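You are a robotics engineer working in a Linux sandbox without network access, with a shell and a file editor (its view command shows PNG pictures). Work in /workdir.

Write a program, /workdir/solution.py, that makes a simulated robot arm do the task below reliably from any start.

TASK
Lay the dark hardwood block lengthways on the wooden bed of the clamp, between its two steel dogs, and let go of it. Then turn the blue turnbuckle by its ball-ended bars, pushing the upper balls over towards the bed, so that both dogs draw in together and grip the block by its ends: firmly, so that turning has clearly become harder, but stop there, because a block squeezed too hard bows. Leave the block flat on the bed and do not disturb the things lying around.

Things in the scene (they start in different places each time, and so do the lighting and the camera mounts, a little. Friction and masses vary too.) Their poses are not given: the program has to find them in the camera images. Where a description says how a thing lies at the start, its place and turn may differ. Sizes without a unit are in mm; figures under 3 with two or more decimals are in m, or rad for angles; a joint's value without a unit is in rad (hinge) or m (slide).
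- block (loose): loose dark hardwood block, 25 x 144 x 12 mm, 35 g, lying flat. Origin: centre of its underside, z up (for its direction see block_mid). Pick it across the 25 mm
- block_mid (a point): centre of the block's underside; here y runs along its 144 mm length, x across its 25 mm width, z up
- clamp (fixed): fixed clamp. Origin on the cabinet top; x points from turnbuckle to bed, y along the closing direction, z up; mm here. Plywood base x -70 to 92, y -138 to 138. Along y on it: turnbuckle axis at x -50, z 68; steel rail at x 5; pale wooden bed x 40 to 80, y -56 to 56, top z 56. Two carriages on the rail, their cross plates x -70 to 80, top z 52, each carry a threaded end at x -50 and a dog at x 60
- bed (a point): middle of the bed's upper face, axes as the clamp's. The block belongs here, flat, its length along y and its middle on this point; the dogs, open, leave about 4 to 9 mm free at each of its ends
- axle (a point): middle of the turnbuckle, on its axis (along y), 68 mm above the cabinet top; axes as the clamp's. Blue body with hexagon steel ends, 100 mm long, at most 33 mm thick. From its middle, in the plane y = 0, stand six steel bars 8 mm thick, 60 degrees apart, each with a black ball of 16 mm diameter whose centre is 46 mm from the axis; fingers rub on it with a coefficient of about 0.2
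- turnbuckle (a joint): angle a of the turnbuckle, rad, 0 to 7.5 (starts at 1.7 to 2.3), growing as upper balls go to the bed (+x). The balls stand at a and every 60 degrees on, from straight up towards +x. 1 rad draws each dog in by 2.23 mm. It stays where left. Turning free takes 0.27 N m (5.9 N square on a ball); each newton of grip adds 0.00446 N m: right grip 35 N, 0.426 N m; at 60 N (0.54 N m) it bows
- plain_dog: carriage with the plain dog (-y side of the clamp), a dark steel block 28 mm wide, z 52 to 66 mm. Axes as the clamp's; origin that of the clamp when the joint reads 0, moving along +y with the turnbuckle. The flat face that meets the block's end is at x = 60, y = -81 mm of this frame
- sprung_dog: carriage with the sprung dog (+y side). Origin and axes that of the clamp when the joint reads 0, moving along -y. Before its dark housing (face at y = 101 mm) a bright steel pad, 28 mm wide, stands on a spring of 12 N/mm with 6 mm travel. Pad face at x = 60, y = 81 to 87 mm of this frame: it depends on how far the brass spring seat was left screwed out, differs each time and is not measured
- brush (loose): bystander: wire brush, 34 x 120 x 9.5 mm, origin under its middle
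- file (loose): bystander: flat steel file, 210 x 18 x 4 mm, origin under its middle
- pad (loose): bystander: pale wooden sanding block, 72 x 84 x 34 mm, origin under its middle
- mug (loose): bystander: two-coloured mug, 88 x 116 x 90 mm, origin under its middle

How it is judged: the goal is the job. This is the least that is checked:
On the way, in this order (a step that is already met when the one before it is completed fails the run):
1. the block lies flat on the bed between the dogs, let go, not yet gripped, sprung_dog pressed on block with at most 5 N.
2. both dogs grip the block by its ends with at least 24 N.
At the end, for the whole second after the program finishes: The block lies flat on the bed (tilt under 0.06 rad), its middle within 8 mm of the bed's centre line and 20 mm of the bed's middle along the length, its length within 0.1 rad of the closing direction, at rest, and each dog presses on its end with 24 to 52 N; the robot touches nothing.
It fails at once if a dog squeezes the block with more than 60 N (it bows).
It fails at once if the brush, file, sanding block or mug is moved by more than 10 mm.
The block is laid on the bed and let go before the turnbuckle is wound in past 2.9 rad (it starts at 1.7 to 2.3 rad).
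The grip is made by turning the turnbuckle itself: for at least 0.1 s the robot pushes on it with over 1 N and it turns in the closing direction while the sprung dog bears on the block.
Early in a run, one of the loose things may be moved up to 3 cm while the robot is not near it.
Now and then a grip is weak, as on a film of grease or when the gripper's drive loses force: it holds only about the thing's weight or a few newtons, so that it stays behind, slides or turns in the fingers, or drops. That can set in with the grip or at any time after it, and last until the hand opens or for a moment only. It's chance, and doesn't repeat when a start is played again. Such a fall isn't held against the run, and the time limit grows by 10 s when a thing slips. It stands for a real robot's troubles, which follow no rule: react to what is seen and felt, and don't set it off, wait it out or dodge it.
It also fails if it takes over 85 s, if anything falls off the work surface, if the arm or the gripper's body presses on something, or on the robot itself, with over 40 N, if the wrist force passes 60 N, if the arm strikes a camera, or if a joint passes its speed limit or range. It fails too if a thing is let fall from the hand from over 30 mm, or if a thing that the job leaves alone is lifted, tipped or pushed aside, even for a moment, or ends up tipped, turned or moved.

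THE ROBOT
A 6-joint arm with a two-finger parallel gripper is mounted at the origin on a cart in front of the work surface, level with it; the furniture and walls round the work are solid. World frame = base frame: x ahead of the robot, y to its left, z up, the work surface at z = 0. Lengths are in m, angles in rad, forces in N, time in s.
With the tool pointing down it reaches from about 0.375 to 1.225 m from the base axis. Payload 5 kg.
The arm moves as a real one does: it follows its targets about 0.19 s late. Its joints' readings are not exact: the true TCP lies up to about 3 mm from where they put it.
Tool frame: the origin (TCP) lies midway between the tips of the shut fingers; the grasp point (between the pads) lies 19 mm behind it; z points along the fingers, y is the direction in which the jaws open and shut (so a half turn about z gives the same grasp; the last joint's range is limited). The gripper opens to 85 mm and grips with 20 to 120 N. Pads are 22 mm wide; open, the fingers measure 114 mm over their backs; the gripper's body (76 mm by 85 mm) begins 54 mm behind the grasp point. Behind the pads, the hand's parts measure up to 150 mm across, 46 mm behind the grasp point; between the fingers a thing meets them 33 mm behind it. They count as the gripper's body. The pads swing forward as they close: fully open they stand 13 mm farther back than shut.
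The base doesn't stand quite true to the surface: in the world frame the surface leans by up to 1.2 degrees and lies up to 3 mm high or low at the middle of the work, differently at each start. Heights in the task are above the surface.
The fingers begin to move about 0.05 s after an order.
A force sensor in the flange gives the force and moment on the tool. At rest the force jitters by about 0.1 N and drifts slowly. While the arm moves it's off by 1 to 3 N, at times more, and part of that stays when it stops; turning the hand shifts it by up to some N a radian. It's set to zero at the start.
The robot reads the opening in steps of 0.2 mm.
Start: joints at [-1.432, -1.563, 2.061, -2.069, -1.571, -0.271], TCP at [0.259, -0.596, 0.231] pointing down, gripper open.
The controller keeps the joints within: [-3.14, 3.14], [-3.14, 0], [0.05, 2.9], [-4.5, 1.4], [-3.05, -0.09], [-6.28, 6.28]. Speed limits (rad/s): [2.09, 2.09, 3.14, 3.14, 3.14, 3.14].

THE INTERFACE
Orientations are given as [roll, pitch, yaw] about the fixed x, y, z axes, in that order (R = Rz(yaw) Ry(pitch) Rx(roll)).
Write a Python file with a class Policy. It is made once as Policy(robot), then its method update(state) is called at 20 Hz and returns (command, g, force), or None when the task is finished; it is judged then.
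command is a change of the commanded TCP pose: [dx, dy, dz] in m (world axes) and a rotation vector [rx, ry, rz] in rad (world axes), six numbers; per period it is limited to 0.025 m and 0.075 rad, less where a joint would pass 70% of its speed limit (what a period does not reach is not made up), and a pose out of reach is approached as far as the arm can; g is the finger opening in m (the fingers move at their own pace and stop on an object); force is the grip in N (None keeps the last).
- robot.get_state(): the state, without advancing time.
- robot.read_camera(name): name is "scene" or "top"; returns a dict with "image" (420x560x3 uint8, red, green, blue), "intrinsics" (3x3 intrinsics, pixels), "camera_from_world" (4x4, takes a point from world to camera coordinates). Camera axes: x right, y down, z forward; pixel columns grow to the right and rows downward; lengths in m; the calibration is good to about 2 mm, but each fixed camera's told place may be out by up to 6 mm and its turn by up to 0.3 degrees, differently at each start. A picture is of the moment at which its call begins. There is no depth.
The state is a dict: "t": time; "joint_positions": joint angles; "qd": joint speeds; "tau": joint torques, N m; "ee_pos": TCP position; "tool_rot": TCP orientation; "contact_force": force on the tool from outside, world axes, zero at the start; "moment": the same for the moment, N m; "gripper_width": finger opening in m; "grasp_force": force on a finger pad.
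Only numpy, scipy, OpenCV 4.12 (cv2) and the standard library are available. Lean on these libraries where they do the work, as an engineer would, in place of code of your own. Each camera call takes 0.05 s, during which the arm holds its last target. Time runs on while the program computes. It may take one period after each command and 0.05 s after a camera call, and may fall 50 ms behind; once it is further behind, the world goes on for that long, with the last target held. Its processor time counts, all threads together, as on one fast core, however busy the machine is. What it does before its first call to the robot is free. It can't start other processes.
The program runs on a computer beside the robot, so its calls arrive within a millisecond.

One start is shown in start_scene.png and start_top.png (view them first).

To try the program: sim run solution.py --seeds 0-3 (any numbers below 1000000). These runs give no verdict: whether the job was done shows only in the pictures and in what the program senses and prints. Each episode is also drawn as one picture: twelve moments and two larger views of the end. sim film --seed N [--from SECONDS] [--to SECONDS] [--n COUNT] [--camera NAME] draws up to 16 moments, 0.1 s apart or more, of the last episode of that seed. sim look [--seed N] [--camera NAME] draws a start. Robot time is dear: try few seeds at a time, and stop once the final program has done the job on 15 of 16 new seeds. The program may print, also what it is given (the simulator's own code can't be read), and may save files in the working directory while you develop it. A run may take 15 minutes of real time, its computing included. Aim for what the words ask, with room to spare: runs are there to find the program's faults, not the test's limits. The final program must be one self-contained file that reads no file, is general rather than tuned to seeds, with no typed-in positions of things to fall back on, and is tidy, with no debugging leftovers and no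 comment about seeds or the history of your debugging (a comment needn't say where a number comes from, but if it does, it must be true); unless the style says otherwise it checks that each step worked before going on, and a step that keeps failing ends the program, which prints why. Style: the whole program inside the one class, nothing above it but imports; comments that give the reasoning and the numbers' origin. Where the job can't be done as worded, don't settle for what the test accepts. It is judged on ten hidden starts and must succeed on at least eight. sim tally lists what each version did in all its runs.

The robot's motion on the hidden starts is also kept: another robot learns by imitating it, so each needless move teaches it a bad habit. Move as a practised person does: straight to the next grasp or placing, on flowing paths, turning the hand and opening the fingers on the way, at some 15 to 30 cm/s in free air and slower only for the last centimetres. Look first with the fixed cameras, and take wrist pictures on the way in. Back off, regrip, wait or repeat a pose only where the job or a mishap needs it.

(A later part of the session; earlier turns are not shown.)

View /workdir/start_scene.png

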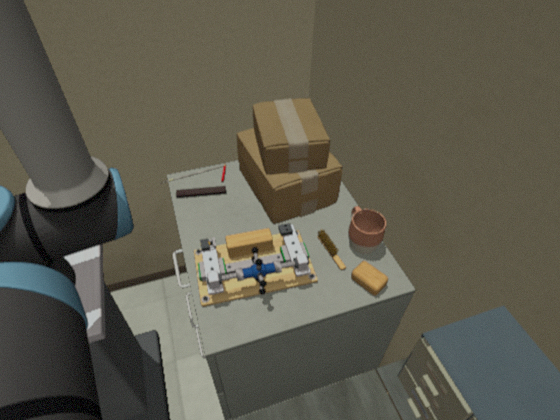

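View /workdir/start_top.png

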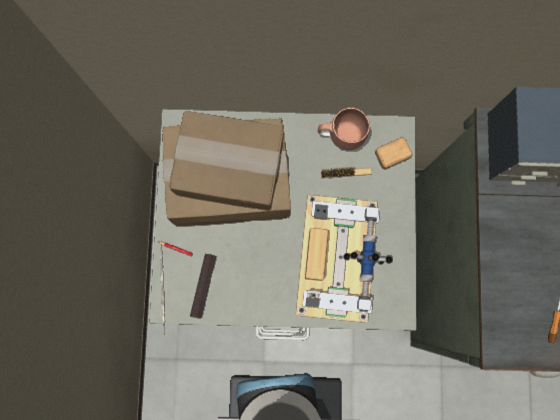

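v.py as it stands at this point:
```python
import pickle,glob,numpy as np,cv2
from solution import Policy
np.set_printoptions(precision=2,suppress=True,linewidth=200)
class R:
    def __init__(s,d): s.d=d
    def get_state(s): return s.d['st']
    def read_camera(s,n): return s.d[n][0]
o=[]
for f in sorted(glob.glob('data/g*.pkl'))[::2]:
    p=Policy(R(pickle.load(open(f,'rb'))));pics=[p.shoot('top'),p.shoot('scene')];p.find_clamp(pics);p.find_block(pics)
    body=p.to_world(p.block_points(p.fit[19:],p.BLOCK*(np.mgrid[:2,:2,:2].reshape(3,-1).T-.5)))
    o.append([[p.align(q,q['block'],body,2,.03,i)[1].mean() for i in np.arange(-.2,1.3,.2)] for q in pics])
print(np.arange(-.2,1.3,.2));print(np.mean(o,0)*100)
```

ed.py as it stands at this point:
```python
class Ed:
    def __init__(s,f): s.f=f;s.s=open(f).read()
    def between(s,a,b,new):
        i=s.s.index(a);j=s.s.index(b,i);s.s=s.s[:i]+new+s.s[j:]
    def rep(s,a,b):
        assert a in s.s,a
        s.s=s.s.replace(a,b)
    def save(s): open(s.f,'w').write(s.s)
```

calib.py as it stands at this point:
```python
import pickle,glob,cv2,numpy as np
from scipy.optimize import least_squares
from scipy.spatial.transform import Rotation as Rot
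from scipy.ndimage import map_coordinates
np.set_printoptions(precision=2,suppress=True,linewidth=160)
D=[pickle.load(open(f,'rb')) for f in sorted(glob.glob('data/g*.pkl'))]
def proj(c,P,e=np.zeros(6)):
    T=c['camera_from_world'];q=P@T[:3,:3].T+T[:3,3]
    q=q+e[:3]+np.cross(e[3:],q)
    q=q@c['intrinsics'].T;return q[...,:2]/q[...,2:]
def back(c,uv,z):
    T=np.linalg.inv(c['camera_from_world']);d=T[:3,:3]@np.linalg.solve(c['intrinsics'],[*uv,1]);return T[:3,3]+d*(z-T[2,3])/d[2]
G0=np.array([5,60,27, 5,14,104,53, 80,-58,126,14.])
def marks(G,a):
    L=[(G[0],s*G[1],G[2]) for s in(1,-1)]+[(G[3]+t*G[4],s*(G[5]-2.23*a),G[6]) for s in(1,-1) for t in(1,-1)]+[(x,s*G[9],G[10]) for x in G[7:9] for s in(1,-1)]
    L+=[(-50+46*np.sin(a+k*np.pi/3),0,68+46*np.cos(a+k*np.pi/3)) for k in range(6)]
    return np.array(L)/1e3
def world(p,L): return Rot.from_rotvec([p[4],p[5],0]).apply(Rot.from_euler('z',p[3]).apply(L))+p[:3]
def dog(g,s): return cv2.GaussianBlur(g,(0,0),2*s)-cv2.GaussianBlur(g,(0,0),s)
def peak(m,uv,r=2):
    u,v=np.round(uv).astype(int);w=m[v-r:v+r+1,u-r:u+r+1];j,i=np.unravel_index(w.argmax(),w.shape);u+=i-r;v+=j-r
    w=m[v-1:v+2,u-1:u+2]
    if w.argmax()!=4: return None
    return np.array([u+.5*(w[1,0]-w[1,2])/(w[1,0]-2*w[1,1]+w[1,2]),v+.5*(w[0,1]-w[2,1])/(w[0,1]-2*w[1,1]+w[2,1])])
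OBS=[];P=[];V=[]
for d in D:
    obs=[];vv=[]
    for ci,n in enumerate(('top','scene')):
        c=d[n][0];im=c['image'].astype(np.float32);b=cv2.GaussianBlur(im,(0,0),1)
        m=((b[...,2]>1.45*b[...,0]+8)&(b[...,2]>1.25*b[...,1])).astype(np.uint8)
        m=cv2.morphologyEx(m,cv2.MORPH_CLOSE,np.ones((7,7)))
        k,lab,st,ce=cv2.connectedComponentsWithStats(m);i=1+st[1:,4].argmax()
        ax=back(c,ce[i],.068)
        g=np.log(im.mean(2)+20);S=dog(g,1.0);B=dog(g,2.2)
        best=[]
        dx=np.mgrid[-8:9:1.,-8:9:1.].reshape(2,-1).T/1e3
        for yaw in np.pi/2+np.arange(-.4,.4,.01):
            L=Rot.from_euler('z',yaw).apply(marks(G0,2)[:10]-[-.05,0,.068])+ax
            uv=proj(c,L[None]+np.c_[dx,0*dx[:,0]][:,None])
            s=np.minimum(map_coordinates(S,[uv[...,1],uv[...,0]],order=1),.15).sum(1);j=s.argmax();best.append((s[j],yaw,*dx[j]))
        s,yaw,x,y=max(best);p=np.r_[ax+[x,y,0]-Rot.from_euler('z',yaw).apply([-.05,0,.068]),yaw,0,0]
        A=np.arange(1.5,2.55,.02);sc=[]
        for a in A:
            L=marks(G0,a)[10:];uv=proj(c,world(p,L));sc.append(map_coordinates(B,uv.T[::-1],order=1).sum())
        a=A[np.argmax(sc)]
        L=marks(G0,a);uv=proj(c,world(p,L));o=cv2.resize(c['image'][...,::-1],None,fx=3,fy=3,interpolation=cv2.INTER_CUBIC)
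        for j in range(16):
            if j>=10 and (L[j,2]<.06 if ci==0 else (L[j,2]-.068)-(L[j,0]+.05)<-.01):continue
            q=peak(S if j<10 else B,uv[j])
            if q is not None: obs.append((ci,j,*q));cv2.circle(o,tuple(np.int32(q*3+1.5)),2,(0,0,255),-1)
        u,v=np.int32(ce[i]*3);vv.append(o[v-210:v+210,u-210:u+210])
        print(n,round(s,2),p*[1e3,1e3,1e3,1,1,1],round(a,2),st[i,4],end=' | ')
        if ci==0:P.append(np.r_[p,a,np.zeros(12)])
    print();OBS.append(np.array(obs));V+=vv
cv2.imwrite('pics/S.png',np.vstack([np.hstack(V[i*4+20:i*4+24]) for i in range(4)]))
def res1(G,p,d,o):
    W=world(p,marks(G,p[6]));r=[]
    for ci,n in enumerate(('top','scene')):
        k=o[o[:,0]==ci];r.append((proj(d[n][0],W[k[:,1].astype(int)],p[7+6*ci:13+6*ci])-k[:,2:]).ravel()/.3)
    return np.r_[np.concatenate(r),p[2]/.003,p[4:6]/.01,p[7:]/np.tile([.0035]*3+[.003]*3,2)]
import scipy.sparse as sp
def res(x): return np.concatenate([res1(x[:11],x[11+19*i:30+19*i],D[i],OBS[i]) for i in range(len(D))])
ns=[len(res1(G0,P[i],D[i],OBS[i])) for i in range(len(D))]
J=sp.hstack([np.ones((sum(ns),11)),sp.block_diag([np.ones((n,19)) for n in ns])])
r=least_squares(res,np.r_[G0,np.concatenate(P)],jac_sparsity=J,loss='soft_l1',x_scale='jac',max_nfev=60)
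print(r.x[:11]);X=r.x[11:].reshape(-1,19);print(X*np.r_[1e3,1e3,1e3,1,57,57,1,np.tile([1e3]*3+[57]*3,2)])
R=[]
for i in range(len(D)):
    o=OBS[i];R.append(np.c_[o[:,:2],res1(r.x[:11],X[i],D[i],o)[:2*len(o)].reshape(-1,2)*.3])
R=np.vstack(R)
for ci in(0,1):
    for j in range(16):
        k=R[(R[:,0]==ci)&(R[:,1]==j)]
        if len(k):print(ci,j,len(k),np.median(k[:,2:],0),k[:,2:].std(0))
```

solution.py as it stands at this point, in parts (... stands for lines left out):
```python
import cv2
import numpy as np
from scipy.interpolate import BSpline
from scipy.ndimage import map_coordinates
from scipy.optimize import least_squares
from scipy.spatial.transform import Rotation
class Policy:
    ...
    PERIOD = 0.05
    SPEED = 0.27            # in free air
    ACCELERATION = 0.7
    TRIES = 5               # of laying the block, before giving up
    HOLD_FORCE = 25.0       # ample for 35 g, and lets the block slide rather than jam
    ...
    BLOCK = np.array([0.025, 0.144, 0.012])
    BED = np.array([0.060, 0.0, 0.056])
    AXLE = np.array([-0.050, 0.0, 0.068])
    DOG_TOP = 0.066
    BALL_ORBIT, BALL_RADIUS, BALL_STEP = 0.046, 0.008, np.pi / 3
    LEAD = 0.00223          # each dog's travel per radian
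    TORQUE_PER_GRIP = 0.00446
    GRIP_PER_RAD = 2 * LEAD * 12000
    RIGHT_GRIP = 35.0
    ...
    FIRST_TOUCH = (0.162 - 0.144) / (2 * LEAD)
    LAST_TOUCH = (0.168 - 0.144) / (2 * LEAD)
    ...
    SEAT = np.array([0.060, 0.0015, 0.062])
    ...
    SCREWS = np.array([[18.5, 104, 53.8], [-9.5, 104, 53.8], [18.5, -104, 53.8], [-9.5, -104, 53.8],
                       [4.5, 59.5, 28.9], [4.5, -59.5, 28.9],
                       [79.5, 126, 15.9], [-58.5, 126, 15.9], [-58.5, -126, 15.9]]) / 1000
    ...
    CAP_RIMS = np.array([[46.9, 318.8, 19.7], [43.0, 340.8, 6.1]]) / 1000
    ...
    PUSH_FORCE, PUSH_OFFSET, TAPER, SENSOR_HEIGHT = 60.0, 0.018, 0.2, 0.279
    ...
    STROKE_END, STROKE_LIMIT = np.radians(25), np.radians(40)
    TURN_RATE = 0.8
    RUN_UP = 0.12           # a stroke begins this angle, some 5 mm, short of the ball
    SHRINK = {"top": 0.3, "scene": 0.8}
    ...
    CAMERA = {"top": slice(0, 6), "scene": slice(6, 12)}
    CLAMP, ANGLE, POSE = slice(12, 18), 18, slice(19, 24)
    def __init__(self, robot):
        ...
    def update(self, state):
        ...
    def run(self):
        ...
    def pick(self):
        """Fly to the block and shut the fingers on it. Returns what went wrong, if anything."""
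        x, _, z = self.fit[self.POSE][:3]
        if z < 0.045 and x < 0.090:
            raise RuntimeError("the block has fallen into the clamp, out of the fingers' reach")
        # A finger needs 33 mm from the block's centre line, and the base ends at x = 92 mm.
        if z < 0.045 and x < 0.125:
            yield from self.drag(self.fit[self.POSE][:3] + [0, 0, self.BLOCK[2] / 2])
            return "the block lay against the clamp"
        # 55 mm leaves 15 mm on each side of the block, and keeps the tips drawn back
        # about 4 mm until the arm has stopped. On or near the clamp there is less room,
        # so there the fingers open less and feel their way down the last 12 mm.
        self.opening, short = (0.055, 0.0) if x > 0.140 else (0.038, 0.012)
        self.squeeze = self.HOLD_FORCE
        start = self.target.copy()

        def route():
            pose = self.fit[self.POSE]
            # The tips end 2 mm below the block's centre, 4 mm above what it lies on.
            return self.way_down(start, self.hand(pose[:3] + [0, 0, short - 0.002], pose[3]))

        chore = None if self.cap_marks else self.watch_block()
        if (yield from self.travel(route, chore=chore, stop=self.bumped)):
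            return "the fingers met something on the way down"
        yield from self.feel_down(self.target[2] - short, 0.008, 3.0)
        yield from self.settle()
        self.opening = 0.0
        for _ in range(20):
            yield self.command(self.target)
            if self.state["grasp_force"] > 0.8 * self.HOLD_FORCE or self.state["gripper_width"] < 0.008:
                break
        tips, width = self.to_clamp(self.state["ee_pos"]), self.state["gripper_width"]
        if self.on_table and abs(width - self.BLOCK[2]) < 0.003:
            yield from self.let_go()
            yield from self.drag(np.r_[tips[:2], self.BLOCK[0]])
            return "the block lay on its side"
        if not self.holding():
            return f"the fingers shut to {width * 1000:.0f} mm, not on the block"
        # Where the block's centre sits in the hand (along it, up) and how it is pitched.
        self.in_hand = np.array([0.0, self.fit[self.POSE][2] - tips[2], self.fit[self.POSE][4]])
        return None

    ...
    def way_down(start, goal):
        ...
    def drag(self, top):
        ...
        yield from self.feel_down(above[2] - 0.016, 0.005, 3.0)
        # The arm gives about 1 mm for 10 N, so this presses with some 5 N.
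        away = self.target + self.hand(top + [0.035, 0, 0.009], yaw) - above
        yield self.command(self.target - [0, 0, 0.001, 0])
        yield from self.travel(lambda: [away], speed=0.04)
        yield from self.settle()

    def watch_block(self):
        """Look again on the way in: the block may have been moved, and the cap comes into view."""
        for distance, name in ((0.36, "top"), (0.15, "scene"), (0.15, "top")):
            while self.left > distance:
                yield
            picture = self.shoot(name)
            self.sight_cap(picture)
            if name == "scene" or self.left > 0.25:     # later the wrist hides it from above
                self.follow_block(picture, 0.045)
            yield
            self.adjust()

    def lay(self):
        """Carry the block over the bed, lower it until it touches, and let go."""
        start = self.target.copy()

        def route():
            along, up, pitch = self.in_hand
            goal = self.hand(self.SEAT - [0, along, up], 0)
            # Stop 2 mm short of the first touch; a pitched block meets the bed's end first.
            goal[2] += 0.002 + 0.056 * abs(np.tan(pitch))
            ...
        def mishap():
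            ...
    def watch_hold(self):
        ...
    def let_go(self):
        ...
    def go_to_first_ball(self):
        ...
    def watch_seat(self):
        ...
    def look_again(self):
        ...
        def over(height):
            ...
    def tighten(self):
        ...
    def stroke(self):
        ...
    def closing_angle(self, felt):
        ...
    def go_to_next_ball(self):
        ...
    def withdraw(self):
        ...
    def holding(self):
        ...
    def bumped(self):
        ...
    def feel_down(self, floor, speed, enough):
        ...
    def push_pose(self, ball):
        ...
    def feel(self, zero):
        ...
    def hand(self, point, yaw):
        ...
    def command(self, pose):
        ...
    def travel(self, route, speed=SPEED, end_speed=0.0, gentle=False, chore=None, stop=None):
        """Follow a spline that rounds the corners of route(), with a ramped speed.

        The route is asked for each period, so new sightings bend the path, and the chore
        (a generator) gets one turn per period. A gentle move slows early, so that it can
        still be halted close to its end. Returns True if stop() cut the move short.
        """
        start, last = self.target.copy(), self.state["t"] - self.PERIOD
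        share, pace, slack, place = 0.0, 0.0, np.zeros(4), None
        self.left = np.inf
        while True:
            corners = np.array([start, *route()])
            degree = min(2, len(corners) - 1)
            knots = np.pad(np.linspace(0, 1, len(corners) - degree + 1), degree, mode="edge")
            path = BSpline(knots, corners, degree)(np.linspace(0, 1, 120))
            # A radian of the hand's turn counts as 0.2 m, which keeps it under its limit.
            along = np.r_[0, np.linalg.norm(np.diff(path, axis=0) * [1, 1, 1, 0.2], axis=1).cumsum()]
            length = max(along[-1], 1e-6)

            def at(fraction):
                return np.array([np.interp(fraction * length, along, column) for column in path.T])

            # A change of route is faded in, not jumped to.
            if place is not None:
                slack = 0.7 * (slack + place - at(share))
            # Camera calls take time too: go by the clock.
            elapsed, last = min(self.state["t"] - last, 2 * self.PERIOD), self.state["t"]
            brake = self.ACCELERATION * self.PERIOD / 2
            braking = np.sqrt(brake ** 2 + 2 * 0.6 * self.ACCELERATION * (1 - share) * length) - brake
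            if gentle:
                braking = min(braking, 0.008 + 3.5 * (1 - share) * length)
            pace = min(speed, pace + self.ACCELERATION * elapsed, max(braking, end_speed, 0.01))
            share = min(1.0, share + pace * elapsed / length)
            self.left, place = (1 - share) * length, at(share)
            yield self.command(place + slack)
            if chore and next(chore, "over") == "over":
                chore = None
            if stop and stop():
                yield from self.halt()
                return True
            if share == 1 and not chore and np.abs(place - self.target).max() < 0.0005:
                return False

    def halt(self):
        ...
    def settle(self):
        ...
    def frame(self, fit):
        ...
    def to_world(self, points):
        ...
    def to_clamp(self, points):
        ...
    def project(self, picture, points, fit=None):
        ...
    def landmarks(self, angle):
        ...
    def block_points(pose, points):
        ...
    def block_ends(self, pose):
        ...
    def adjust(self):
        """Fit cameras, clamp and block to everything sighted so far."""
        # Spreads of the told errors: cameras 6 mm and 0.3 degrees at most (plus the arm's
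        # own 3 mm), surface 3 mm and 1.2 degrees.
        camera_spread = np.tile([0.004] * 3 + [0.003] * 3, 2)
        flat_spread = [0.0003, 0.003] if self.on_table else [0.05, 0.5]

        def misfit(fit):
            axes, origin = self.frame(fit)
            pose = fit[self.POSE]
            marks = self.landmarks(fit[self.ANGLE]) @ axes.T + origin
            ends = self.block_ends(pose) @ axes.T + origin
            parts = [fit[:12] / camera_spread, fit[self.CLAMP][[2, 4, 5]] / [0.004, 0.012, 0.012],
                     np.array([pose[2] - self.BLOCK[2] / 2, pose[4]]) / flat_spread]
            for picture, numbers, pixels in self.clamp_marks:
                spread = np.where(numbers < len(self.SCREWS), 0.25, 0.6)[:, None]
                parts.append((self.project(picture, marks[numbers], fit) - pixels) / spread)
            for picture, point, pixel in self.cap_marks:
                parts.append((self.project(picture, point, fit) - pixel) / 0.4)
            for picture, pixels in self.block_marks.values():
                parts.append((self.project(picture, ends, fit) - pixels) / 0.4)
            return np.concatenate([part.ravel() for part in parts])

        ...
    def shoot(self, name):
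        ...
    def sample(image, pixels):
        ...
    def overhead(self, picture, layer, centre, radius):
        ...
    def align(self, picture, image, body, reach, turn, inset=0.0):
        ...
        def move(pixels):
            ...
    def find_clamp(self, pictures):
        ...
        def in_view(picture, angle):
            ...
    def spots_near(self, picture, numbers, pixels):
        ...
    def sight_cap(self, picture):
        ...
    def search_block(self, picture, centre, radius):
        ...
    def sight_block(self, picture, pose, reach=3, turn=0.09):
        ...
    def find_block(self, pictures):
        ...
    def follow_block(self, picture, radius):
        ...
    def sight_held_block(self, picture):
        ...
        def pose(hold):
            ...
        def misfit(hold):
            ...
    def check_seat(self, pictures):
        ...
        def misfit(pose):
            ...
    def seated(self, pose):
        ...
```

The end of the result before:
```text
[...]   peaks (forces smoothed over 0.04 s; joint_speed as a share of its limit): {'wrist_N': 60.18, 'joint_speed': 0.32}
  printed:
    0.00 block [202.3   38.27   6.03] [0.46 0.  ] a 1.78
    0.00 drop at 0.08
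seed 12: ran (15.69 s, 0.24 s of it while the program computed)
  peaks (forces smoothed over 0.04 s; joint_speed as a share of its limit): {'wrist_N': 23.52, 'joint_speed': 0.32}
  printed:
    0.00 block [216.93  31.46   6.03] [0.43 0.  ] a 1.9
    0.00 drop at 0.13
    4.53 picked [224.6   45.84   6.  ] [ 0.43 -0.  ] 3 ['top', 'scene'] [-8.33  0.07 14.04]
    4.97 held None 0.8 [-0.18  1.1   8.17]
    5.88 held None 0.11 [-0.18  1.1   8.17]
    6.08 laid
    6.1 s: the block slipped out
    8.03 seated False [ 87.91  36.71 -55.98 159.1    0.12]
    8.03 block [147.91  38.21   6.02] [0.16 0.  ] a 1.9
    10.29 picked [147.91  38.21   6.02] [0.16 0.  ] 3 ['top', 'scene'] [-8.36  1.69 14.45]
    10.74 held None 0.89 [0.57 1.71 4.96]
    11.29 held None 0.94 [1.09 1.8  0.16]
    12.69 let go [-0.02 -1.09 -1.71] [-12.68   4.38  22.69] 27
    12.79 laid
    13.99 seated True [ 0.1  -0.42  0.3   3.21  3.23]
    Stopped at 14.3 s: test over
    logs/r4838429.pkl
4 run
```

```bash
cd /workdir; sim film --seed 11 --from 2.6 --to 4.1 --n 12
```

```text
picture: /workdir/pics/part_0_11.png
```

View /workdir/pics/part_0_11.png

```bash
cd /workdir; cat dev.py > t.py; cat >> t.py <<'E'
    def sight_block(s,p,pose,*a):
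        r=super().sight_block(p,pose,*a);s.P('sight',p['name'],pose[:3]*1e3,pose[3],s.quality,r);return r
    def adjust(s):
        super().adjust();s.P('adj',s.fit[12:15]*1e3,s.fit[19:22]*1e3,s.fit[22],len(s.cap_marks),s.fit[:12]*1e3)
    def spoil(s,c):
        if s.state['t']>3.7:
            s.P(s.to_clamp(s.target[:3])*1e3);pickle.dump((s.log,s.pics,s.fit),open('/workdir/logs/t.pkl','wb'));return None
        return c
E
sim run t.py --seeds 11
```

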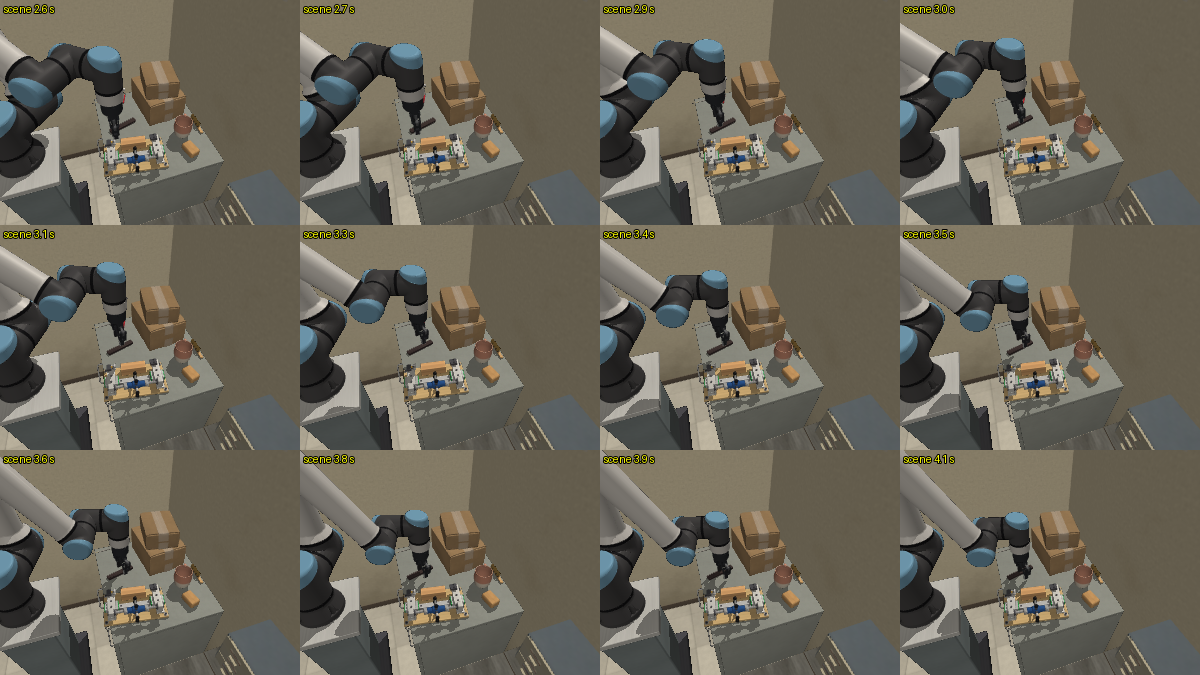

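```text
seed 11: ran (5.13 s, 0.17 s of it while the program computed)
  peaks (forces smoothed over 0.04 s; joint_speed as a share of its limit): {'wrist_N': 2.74, 'joint_speed': 0.32}
  printed:
    0.00 adj [ 466.78 -150.39   -0.3 ] [0.   0.   6.43] 0.0 0 [-0.79  0.21  0.14 -0.15 -0.57  1.49  0.03  0.11 -0.1  -0.11  0.04 -0.25]
    0.00 adj [ 465.94 -147.84   -2.1 ] [-2917308.71  -735540.21        6.  ] 0.0 0 [ 0.21  0.69 -0.38  0.17 -0.3  -1.62  0.59  1.35  1.97 -0.85  1.71  0.99]
    0.00 adj [ 466.16 -147.69   -2.52] [-16066293.04  -1783062.78         6.  ] 0.0 0 [ 0.58  1.13 -0.1   0.36 -0.26 -1.09  0.83  1.03  2.35 -1.21  1.22  0.94]
    0.00 sight top [200.25  40.74   6.  ] 0.49107253938066586 1.0 [[263.44 256.73]
     [282.96 318.73]]
    0.00 sight scene [200.81  36.79   6.  ] 0.49107253938066586 1.0 [[244.38 224.38]
     [198.82 247.3 ]]
    0.00 adj [ 466.29 -147.69   -2.63] [202.3   38.27   6.03] 0.4608705056717816 0 [ 0.4   1.28 -0.02  0.42 -0.08 -0.68  1.01  1.11  2.25 -1.    0.8   0.83]
    0.00 block [202.3   38.27   6.03] [0.46 0.  ] a 1.78
    2.23 sight top [203.43  37.42   6.03] 0.4907605607813381 1.0 [[263.39 256.69]
     [282.86 318.65]]
    2.33 adj [ 471.95 -149.95   -2.2 ] [202.48  38.16   6.02] 0.46058575272292057 1 [-1.3   5.95 -0.53 -0.26 -0.48 -0.42 -3.43  1.09  2.77 -1.   -0.85  1.58]
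    2.98 sight scene [199.09  40.7    6.02] 0.49071793285379073 0.953125 [[244.4  224.33]
     [198.84 247.62]]
    3.08 adj [ 473.6  -150.14   -1.67] [202.35  38.23   6.01] 0.46290623052513696 2 [-1.12  4.11 -0.16 -3.07 -0.91 -1.4  -6.39  1.81  2.72 -0.69  0.04 -1.03]
    3.17 adj [ 474.03 -149.82   -1.53] [202.53  38.27   6.  ] 0.46286046261253294 3 [-0.49  5.31  0.99 -2.79 -1.16 -2.7  -5.94  1.77  2.36 -1.14 -0.73 -0.92]
    3.73 [202.51  38.27   6.27]
    logs/r4740372.pkl
seed 11 drawn, picture: /workdir/pics/film_55_11.png
1 run
```

```bash
cd /workdir; cat dev.py > t.py; cat >> t.py <<'E'
    def spoil(s,c):
        if s.state['t']>3.5:
            s.P(s.to_clamp(s.target[:3])*1e3,s.to_clamp(s.state['ee_pos'])*1e3,s.state['contact_force'],s.state['gripper_width']*1e3,s.target[3],s.state['tool_rot'])
        return c if s.state['t']<4.6 else None
E
sim run t.py --seeds 11
```

View /workdir/pics/film_55_11.png

```text
seed 11: stopped at 4.05 s: the force at the wrist passed 60 N (4.05 s, 0.17 s of it while the program computed)
  peaks (forces smoothed over 0.04 s; joint_speed as a share of its limit): {'wrist_N': 60.18, 'joint_speed': 0.32}
  printed:
    0.00 block [202.3   38.27   6.03] [0.46 0.  ] a 1.78
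    3.52 [202.08  38.22  21.42] [195.11  38.52  60.32] [3.18 1.03 1.25] 55.001999999999995 0.3177123950455738 [-3.14  0.    0.3 ]
    3.58 [202.3   38.22  16.19] [197.51  38.29  50.42] [2.   0.78 0.13] 55.001999999999995 0.3181171342280921 [-3.14  0.    0.31]
    3.62 [202.42  38.23  11.93] [199.16  38.16  41.58] [3.63 1.83 0.17] 55.001999999999995 0.31833534186502804 [-3.14  0.    0.31]
    3.67 [202.48  38.25   8.64] [200.31  38.12  33.76] [1.64 2.91 0.3 ] 55.001999999999995 0.3184309631519724 [-3.14  0.    0.31]
    3.73 [202.51  38.27   6.27] [201.1   38.14  26.94] [ 1.67  2.18 -0.07] 55.001999999999995 0.31846381739050195 [-3.14  0.    0.32]
    3.77 [202.52  38.28   4.79] [201.61  38.1   21.16] [ 3.19  1.88 -0.62] 55.001999999999995 0.318473438485827 [-3.14  0.    0.32]
    3.83 [202.53  38.28   4.11] [201.98  38.21  16.28] [ 3.04  1.09 -1.13] 55.001999999999995 0.31847679331502615 [-3.14  0.    0.32]
    3.88 [202.53  38.28   4.  ] [202.2   38.31  12.36] [ 2.12  2.09 -0.44] 55.001999999999995 0.3184755657190247 [-3.14  0.    0.32]
    3.92 [202.53  38.28   4.  ] [202.34  38.36   9.4 ] [ 2.42  1.64 -0.12] 55.001999999999995 0.3184755657190247 [-3.14  0.    0.32]
    3.98 [202.53  38.28   4.  ] [202.42  38.39   7.29] [2.73 1.76 0.4 ] 55.001999999999995 0.3184755657190247 [-3.14  0.    0.32]
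    4.03 [202.53  38.28   4.  ] [202.48  38.13   6.2 ] [-24.3    3.62  66.13] 55.001999999999995 0.3184755657190247 [ 3.14 -0.    0.32]
seed 11 drawn, picture: /workdir/pics/film_56_11.png
1 run
```

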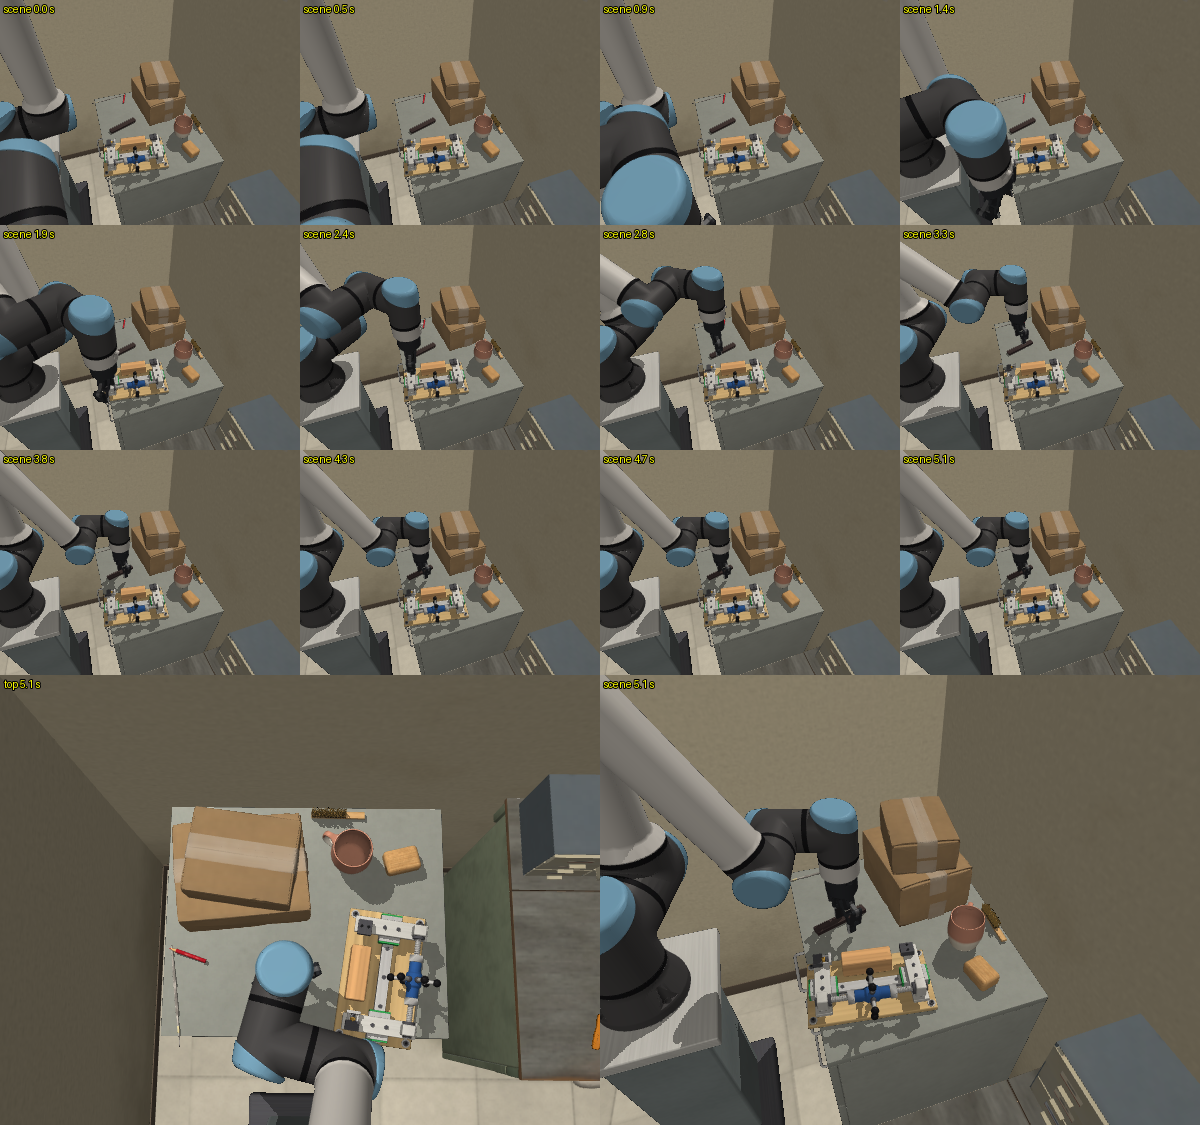

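```bash
cd /workdir; cat > v.py <<'E'
import pickle,numpy as np,cv2
from solution import Policy
log,pics,fit=pickle.load(open('logs/r4740372.pkl','rb'));p=Policy(None);p.fit=fit;V=[]
for q in pics:
    im=cv2.resize(q['image'][...,::-1],None,fx=4,fy=4,interpolation=cv2.INTER_CUBIC)
    c=p.project(q,p.to_world(p.block_points(fit[19:],p.BLOCK*(np.mgrid[:2,:2,:2].reshape(3,-1).T-.5))))*4+1.5
    cv2.polylines(im,[cv2.convexHull(np.int32(c))],1,(0,0,255));u,v=np.int32(c.mean(0))
    cv2.circle(im,tuple(np.int32(p.project(q,q['state']['ee_pos'])*4+1.5)),3,(0,255,0),-1)
    o=im[v-250:v+170,u-210:u+210].copy();cv2.putText(o,'%.2f'%q['state']['t'],(5,20),0,.7,(255,255,255));V.append(o)
V+=[V[0]*0]*(8-len(V));cv2.imwrite('pics/S.png',np.vstack([np.hstack(V[:4]),np.hstack(V[4:])]))
E
python3 v.py
```

View /workdir/pics/S.png

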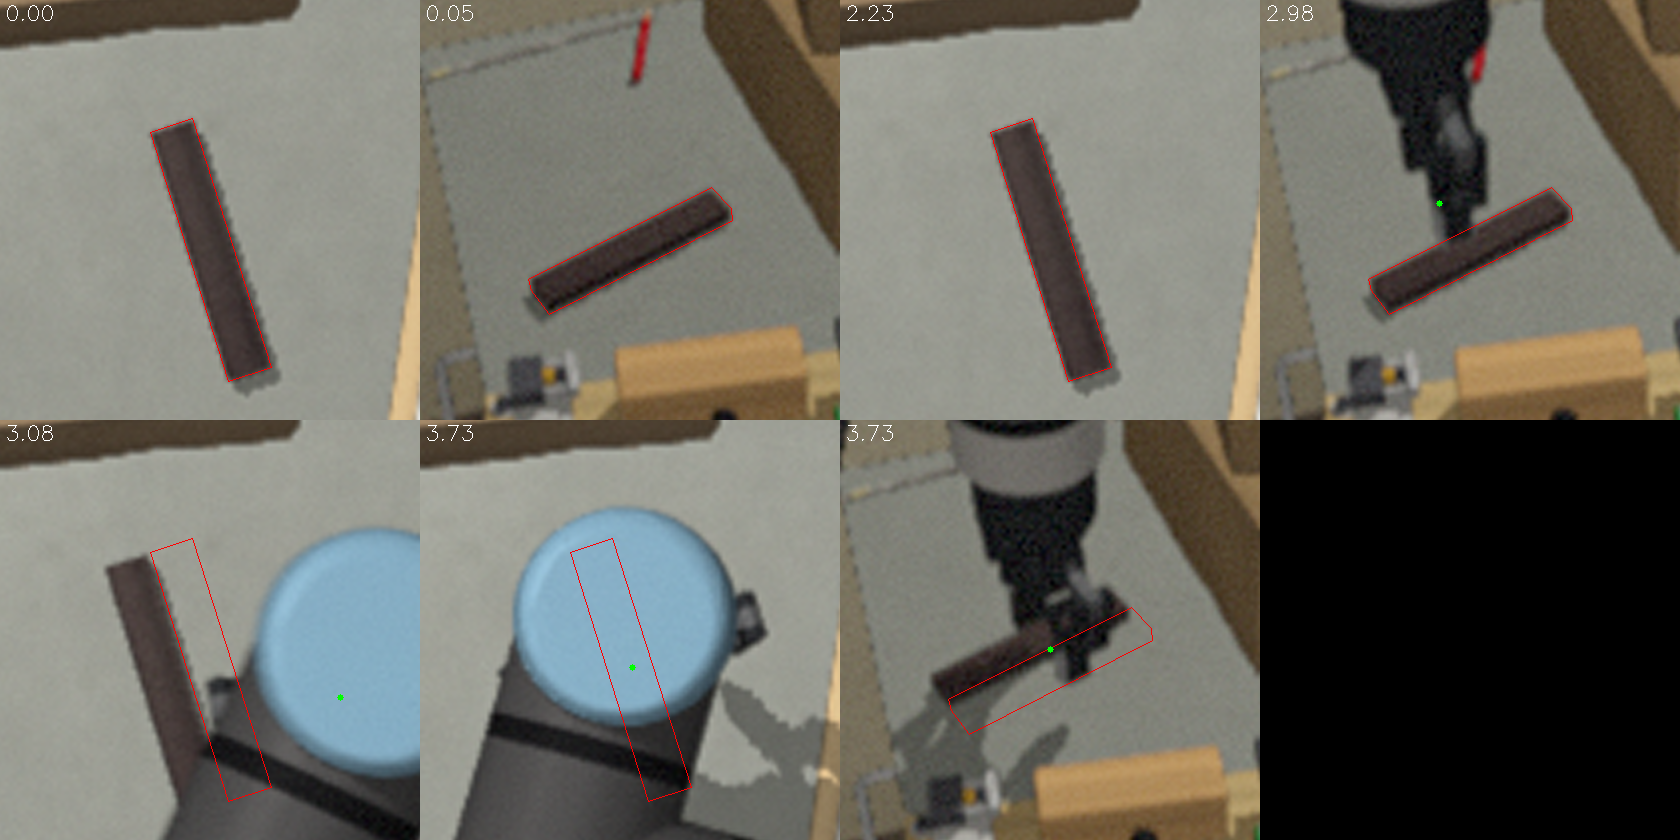

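```bash
cd /workdir; python3 - <<'E'
from ed import Ed
e=Ed('solution.py')
e.between("    def watch_block","    def lay(",'''    def watch_block(self):
        """Look again on the way in: the cap comes into view, and the block may be moved.

        It can still be moved with the hand 15 cm off, so the last look is from some 6 cm.
        """
        for distance, name in ((0.36, "top"), (0.16, "scene"), (0.16, "top"), (0.045, "scene")):
            while self.left > distance:
                yield
            picture = self.shoot(name)
            if name == "scene" or self.left > 0.25:     # later the wrist hides it from above
                self.follow_block(picture, 0.045)
            self.sight_cap(picture)
            self.adjust()
            yield

''')
e.rep("self.travel(route, chore=chore, stop=self.bumped)","self.travel(route, gentle=True, chore=chore, stop=self.bumped)")
e.rep('''                braking = min(braking, 0.008 + 3.5 * (1 - share) * length)
''','''                braking = min(braking, 0.008 + 3.5 * (1 - share) * length)
                if self.left < 0.05 and np.linalg.norm(slack[:2]) > 0.005:
                    braking = 0.0       # line up with the new goal before going lower
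''')
e.rep('''
        def misfit(fit):
            axes''','''        before = self.fit[self.POSE].copy()

        def misfit(fit):
            axes''')
e.rep("/ flat_spread]\n","/ flat_spread,\n                     pose - before]     # a slight pull that holds the block until it is sighted\n")
e.save()
E
cat solution.py devtail.py > dev.py; sim run dev.py --seeds 11 | grep -v drawn; sim run dev.py --seeds 13-19 | grep -v drawn
```

```text
seed 11: ran (18.77 s, 0.17 s of it while the program computed)
  peaks (forces smoothed over 0.04 s; joint_speed as a share of its limit): {'wrist_N': 19.57, 'joint_speed': 0.32}
  printed:
    0.00 block [202.3   38.27   6.03] [0.46 0.  ] a 1.78
    4.82 picked [226.78  51.42   6.  ] [0.47 0.  ] 4 ['scene'] [-7.56  0.49 15.89]
    5.27 held None 0.83 [-1.6   0.42  3.59]
    6.17 held None 0.94 [-0.84  2.45 13.46]
    7.62 let go [-0.01  0.85 -1.68] [-9.66  3.57 19.29] 27
    7.72 laid
    8.97 seated True [ -1.11  -0.77  -0.29 -13.17  -0.48]
    10.47 stroke [-17.  21.] [275 287 287 285 282 280 279 283 276]
    13.12 stroke [-36.  22.] [147 286 273 280 287 296 291 292 287 283 283 286 291 278]
    16.32 stroke [-35.  35.] [303 293 284 294 295 292 292 295 310 323 348 358 379 392 409 398 412 416 411]
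    16.32 goal 4.8 end 4.81 slope 39.0 last grips [28. 23. 26. 29. 29. 27.] free rms 0.8 1.6
    17.27 seated True [-1.07 -0.27  0.21 -8.98 -5.16]
    Done: the block lies on the bed, gripped with about 35 N
    logs/r4741726.pkl
1 run
seed 13: ran (20.38 s, 0.18 s of it while the program computed)
  peaks (forces smoothed over 0.04 s; joint_speed as a share of its limit): {'wrist_N': 13.66, 'joint_speed': 0.3}
  printed:
    0.00 block [237.48  48.18   6.02] [-0.26 -0.  ] a 2.12
    4.43 picked [210.54  54.92   6.01] [-0.26  0.  ] 4 ['top', 'scene'] [-6.55  1.09 14.61]
    4.88 held None 0.84 [0.31 1.21 4.88]
    5.73 held None 0.86 [0.29 1.51 4.87]
    8.03 let go [-0.03 -0.31 -4.91] [-0.38  0.31 -0.15] 4
    8.13 laid
    9.33 seated True [-0.86  0.86  0.2  -4.45  9.31]
    10.38 stroke [ 2. 21.] [291 282 289 279 264]
    12.98 stroke [-35.  21.] [329 305 295 315 295 287 294 288 286 286 280 288 286]
    15.58 stroke [-36.  20.] [315 290 314 304 283 287 289 293 291 287 282 290 280]
    17.98 stroke [-34.   4.] [296 320 333 337 369 376 409 420 412 425 430]
    17.98 goal 5.3 end 5.31 slope 53.0 last grips [22. 26. 27. 29. 30. 28.] free rms 1.5 0.4
    18.88 seated True [-0.77  1.27  0.33 -5.05 -4.89]
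    Done: the block lies on the bed, gripped with about 35 N
    logs/r5207888.pkl
seed 14: ran (20.37 s, 0.17 s of it while the program computed)
  peaks (forces smoothed over 0.04 s; joint_speed as a share of its limit): {'wrist_N': 22.6, 'joint_speed': 0.36}
  printed:
    0.00 block [296.68  43.07   6.  ] [ 0.07 -0.  ] a 2.09
    4.82 picked [289.22  23.     6.  ] [0.07 0.  ] 4 ['top', 'scene'] [-6.06 -0.47 12.98]
    5.27 held None 0.8 [-0.43  1.03 -8.2 ]
    6.32 held None 0.67 [-0.87  0.24  0.91]
    7.92 let go [-0.    0.85 -0.92] [-11.49   4.23  21.54] 27
    8.02 laid
    9.17 seated True [-0.8  -0.14 -0.3  -8.64 -8.06]
    10.27 stroke [-1. 21.] [201 291 281 289 287 276]
    12.92 stroke [-34.  22.] [290 305 302 305 299 300 291 287 295 289 286 290 279]
    15.52 stroke [-35.  21.] [305 293 290 303 290 301 289 288 287 287 283 289 286]
    17.97 stroke [-35.   7.] [314 290 311 334 347 376 400 413 431 428 434 425]
    17.97 goal 5.34 end 5.35 slope 55.0 last grips [24. 27. 31. 31. 32. 31.] free rms 1.3 -0.6
    18.87 seated True [-0.91  0.95 -0.76 -6.03 15.95]
    Done: the block lies on the bed, gripped with about 35 N
    logs/r5236886.pkl
seed 15: ran (20.58 s, 0.18 s of it while the program computed)
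  peaks (forces smoothed over 0.04 s; joint_speed as a share of its limit): {'wrist_N': 31.5, 'joint_speed': 0.37}
  printed:
    0.00 block [251.88  64.54   6.04] [0.85 0.  ] a 2.0
    4.73 picked [252.24  64.81   6.04] [0.85 0.  ] 4 ['top', 'scene'] [-5.75 -0.24 12.47]
    5.18 held None 0.7 [0.8  2.01 6.73]
    6.43 held None 0.89 [ 4.07  5.38 -2.65]
    7.28 let go [ 0.02 -4.32 -2.19] [-7.88  5.23 23.88] 28
    7.38 laid
    8.58 seated True [  1.8   -3.04   0.68 -10.82   6.03]
    9.78 stroke [-7. 21.] [295 287 292 284 296 282 277]
    12.38 stroke [-35.  21.] [270 252 271 286 285 278 295 290 295 292 287 299 289]
    15.03 stroke [-36.  22.] [309 263 265 291 298 279 289 289 296 293 287 296 295 278]
    18.13 stroke [-37.  32.] [206 308 285 285 294 281 293 302 314 333 346 367 389 407 412 415 425 432 437]
    18.13 goal 5.78 end 5.79 slope 28.0 last grips [28. 27. 27. 27. 30. 30.] free rms 2.3 1.3
    19.08 seated True [ 1.22  1.9  -0.09 -3.2   1.07]
    Done: the block lies on the bed, gripped with about 36 N
    logs/r5122908.pkl
seed 16: ran (23.13 s, 0.18 s of it while the program computed)
  peaks (forces smoothed over 0.04 s; joint_speed as a share of its limit): {'wrist_N': 12.04, 'joint_speed': 0.37}
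  printed:
    0.00 block [371.3   74.72   6.02] [0.48 0.  ] a 2.07
    4.93 picked [353.7   81.     6.02] [0.48 0.  ] 4 ['top', 'scene'] [-5.48 -0.22 11.55]
    5.38 held None 0.77 [-1.43  0.45 11.07]
    6.88 held None 0.91 [-1.41 -2.71  6.15]
    8.33 let go [-0.01  1.41  2.84] [-5.21  3.36 11.2 ] 28
    8.48 laid
    9.63 seated True [-0.47  0.06 -0.13 -5.31 -5.7 ]
    10.78 stroke [-1. 21.] [294 290 282 290 291 276]
    13.38 stroke [-36.  21.] [288 280 273 298 289 305 297 295 293 290 287 299 282]
    16.03 stroke [-34.  22.] [315 284 282 284 281 293 292 290 293 288 297 299 284]
    18.63 stroke [-35.  21.] [306 281 300 297 289 294 296 291 289 290 303 325 330]
    20.68 stroke [-36. -14.] [359 377 397 413 419 433 435 445]
    20.68 goal 6.02 end 6.03 slope 47.0 last grips [27. 28. 27. 29. 31. 32.] free rms 1.5 0.4
    21.63 seated True [-0.63  2.22  0.45 -3.6   5.68]
    Done: the block lies on the bed, gripped with about 36 N
    logs/r5146163.pkl
seed 17: ran (20.49 s, 0.19 s of it while the program computed)
  peaks (forces smoothed over 0.04 s; joint_speed as a share of its limit): {'wrist_N': 21.58, 'joint_speed': 0.35}
  printed:
    0.00 block [227.75   3.77   6.04] [-0.55 -0.  ] a 2.03
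    4.54 picked [227.6    3.74   6.03] [-0.55  0.  ] 4 ['top', 'scene'] [-7.14  0.89 15.5 ]
    4.99 held None 0.84 [-0.26  1.51  4.52]
    5.94 held None 0.88 [-0.63  2.    8.98]
    7.54 let go [-0.06  0.57 -2.16] [-9.35  4.82 18.3 ] 27
    7.64 laid
    8.84 seated True [ -0.47   1.21   0.02  -7.63 -11.42]
    9.99 stroke [-3. 21.] [288 273 278 280 282 275]
    12.59 stroke [-36.  20.] [328 280 286 292 287 288 289 272 290 283 292 285 283]
    15.24 stroke [-36.  22.] [329 288 295 285 283 283 290 287 296 285 280 284 289 275]
    18.09 stroke [-35.  26.] [278 272 283 289 276 289 302 321 328 348 373 388 398 406 410 414]
    18.09 goal 5.69 end 5.69 slope 47.0 last grips [23. 24. 25. 26. 28. 28.] free rms 1.5 0.2
    18.99 seated True [-0.59  1.67  0.41 -4.8  13.23]
    Done: the block lies on the bed, gripped with about 35 N
    logs/r4897899.pkl
seed 18: ran (18.13 s, 0.18 s of it while the program computed)
  peaks (forces smoothed over 0.04 s; joint_speed as a share of its limit): {'wrist_N': 13.7, 'joint_speed': 0.42}
  printed:
    0.00 block [252.08  38.52   6.02] [-0.72 -0.  ] a 1.94
    4.63 picked [281.66  32.3    6.01] [-0.72  0.  ] 4 ['top', 'scene'] [-5.7   0.31 11.23]
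    5.08 held None 0.78 [-1.99  2.82 23.51]
    6.33 held None 0.84 [-0.14  3.2   9.99]
    7.33 let go [ 0.01  0.08 -0.7 ] [-4.18  1.93 10.3 ] 26
    7.43 laid
    8.63 seated True [ 1.79 -5.13 -1.49 -5.19 -3.86]
    9.88 stroke [-12.  21.] [288 276 279 282 290 284 279 286]
    12.53 stroke [-36.  22.] [337 269 277 291 271 285 290 305 307 304 302 289 302 281]
    15.68 stroke [-35.  37.] [292 291 266 294 295 298 302 292 314 335 342 353 380 392 400 388 426 416 418]
    15.68 goal 4.84 end 4.84 slope 31.0 last grips [24. 23. 23. 20. 23. 28.] free rms 1.9 2.1
    16.63 seated True [ 1.19 -0.67  0.62 -6.87  1.12]
    Done: the block lies on the bed, gripped with about 35 N
    logs/r5099663.pkl
seed 19: ran (19.53 s, 0.18 s of it while the program computed)
  peaks (forces smoothed over 0.04 s; joint_speed as a share of its limit): {'wrist_N': 18.0, 'joint_speed': 0.33}
  printed:
    0.00 block [206.63 104.32   6.03] [0.42 0.  ] a 1.89
    4.53 picked [206.8  104.44   6.03] [0.41 0.  ] 4 ['top', 'scene'] [-8.55  0.88 17.97]
    4.98 held None 0.84 [ 0.71  1.17 18.08]
    5.98 held None 0.86 [ 2.33  3.62 -1.43]
    7.03 let go [ 0.01 -2.35 -2.04] [-8.9   3.06 18.2 ] 27
    7.13 laid
    8.33 seated True [ 0.84 -2.24  0.82  5.71  9.84]
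    9.73 stroke [-15.  22.] [224 295 295 296 287 284 289 285 274]
    12.33 stroke [-35.  21.] [272 275 268 296 292 286 289 290 292 291 297 291 284]
    14.93 stroke [-36.  21.] [269 291 282 294 294 294 300 290 290 293 293 306 327]
    17.08 stroke [-36. -10.] [338 354 378 390 418 419 440 443 445]
    17.08 goal 5.04 end 5.06 slope 51.0 last grips [31. 30. 30. 30. 31. 34.] free rms 1.1 0.8
    18.03 seated True [ 1.02  0.66  0.61  0.82 -3.69]
    Done: the block lies on the bed, gripped with about 36 N
    logs/r5115803.pkl
7 run
```

```bash
cd /workdir; cat > held.py <<'E'
import pickle,numpy as np,cv2,sys
from solution import Policy
np.set_printoptions(precision=1,suppress=True,linewidth=200)
class R:
    def get_state(s): return s.q['state']
    def read_camera(s,n): return s.q
C=Policy.BLOCK*(np.mgrid[:2,:2,:2].reshape(3,-1).T-.5);W=[]
for f in sys.argv[1:]:
    log,pics,fit=pickle.load(open('logs/r%s.pkl'%f,'rb'));p=Policy(R());p.fit=fit;V=[];p.in_hand=np.array([0,.002,0]);out=[]
    for k,q in enumerate(pics[5:10]):
        p.robot.q=q;q=p.shoot(q['name']);tips=p.to_clamp(q['state']['ee_pos'])
        if k==0: pose=fit[19:]
        elif k<3:
            p.sight_held_block(q);h=p.in_hand;yaw=(q['state']['tool_rot'][2]-fit[15])%np.pi-np.pi/2;pose=np.r_[tips+[-h[0]*np.sin(yaw),h[0]*np.cos(yaw),h[1]],yaw,h[2]];out.append(h*1e3)
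        else: pose=np.r_[p.SEAT,0,0]
        im=cv2.resize(q['image'][...,::-1],None,fx=4,fy=4,interpolation=cv2.INTER_CUBIC)
        c=p.project(q,p.to_world(p.block_points(pose,C)))*4+1.5
        cv2.polylines(im,[cv2.convexHull(np.int32(c))],1,(0,0,255));u,v=np.int32(c.mean(0))
        cv2.circle(im,tuple(np.int32(p.project(q,q['state']['ee_pos'])*4+1.5)),3,(0,255,0),-1)
        V.append(im[v-170:v+170,u-170:u+170])
    W.append(np.hstack(V));print(f,*out)
cv2.imwrite('pics/S.png',np.vstack(W))
E
python3 held.py 5122908 5099663 5115803 5236886
```

View /workdir/pics/S.png

```text
5122908 [0.9 1.9 3.7] [ 4.2  5.3 -5.7]
5099663 [-2.   2.9 27.4] [-0.1  3.3 13.9]
5115803 [ 0.7  1.3 17.7] [2.3 3.8 3.1]
5236886 [-0.4  1.2 -4.3] [-1.1  0.3  4.7]
```

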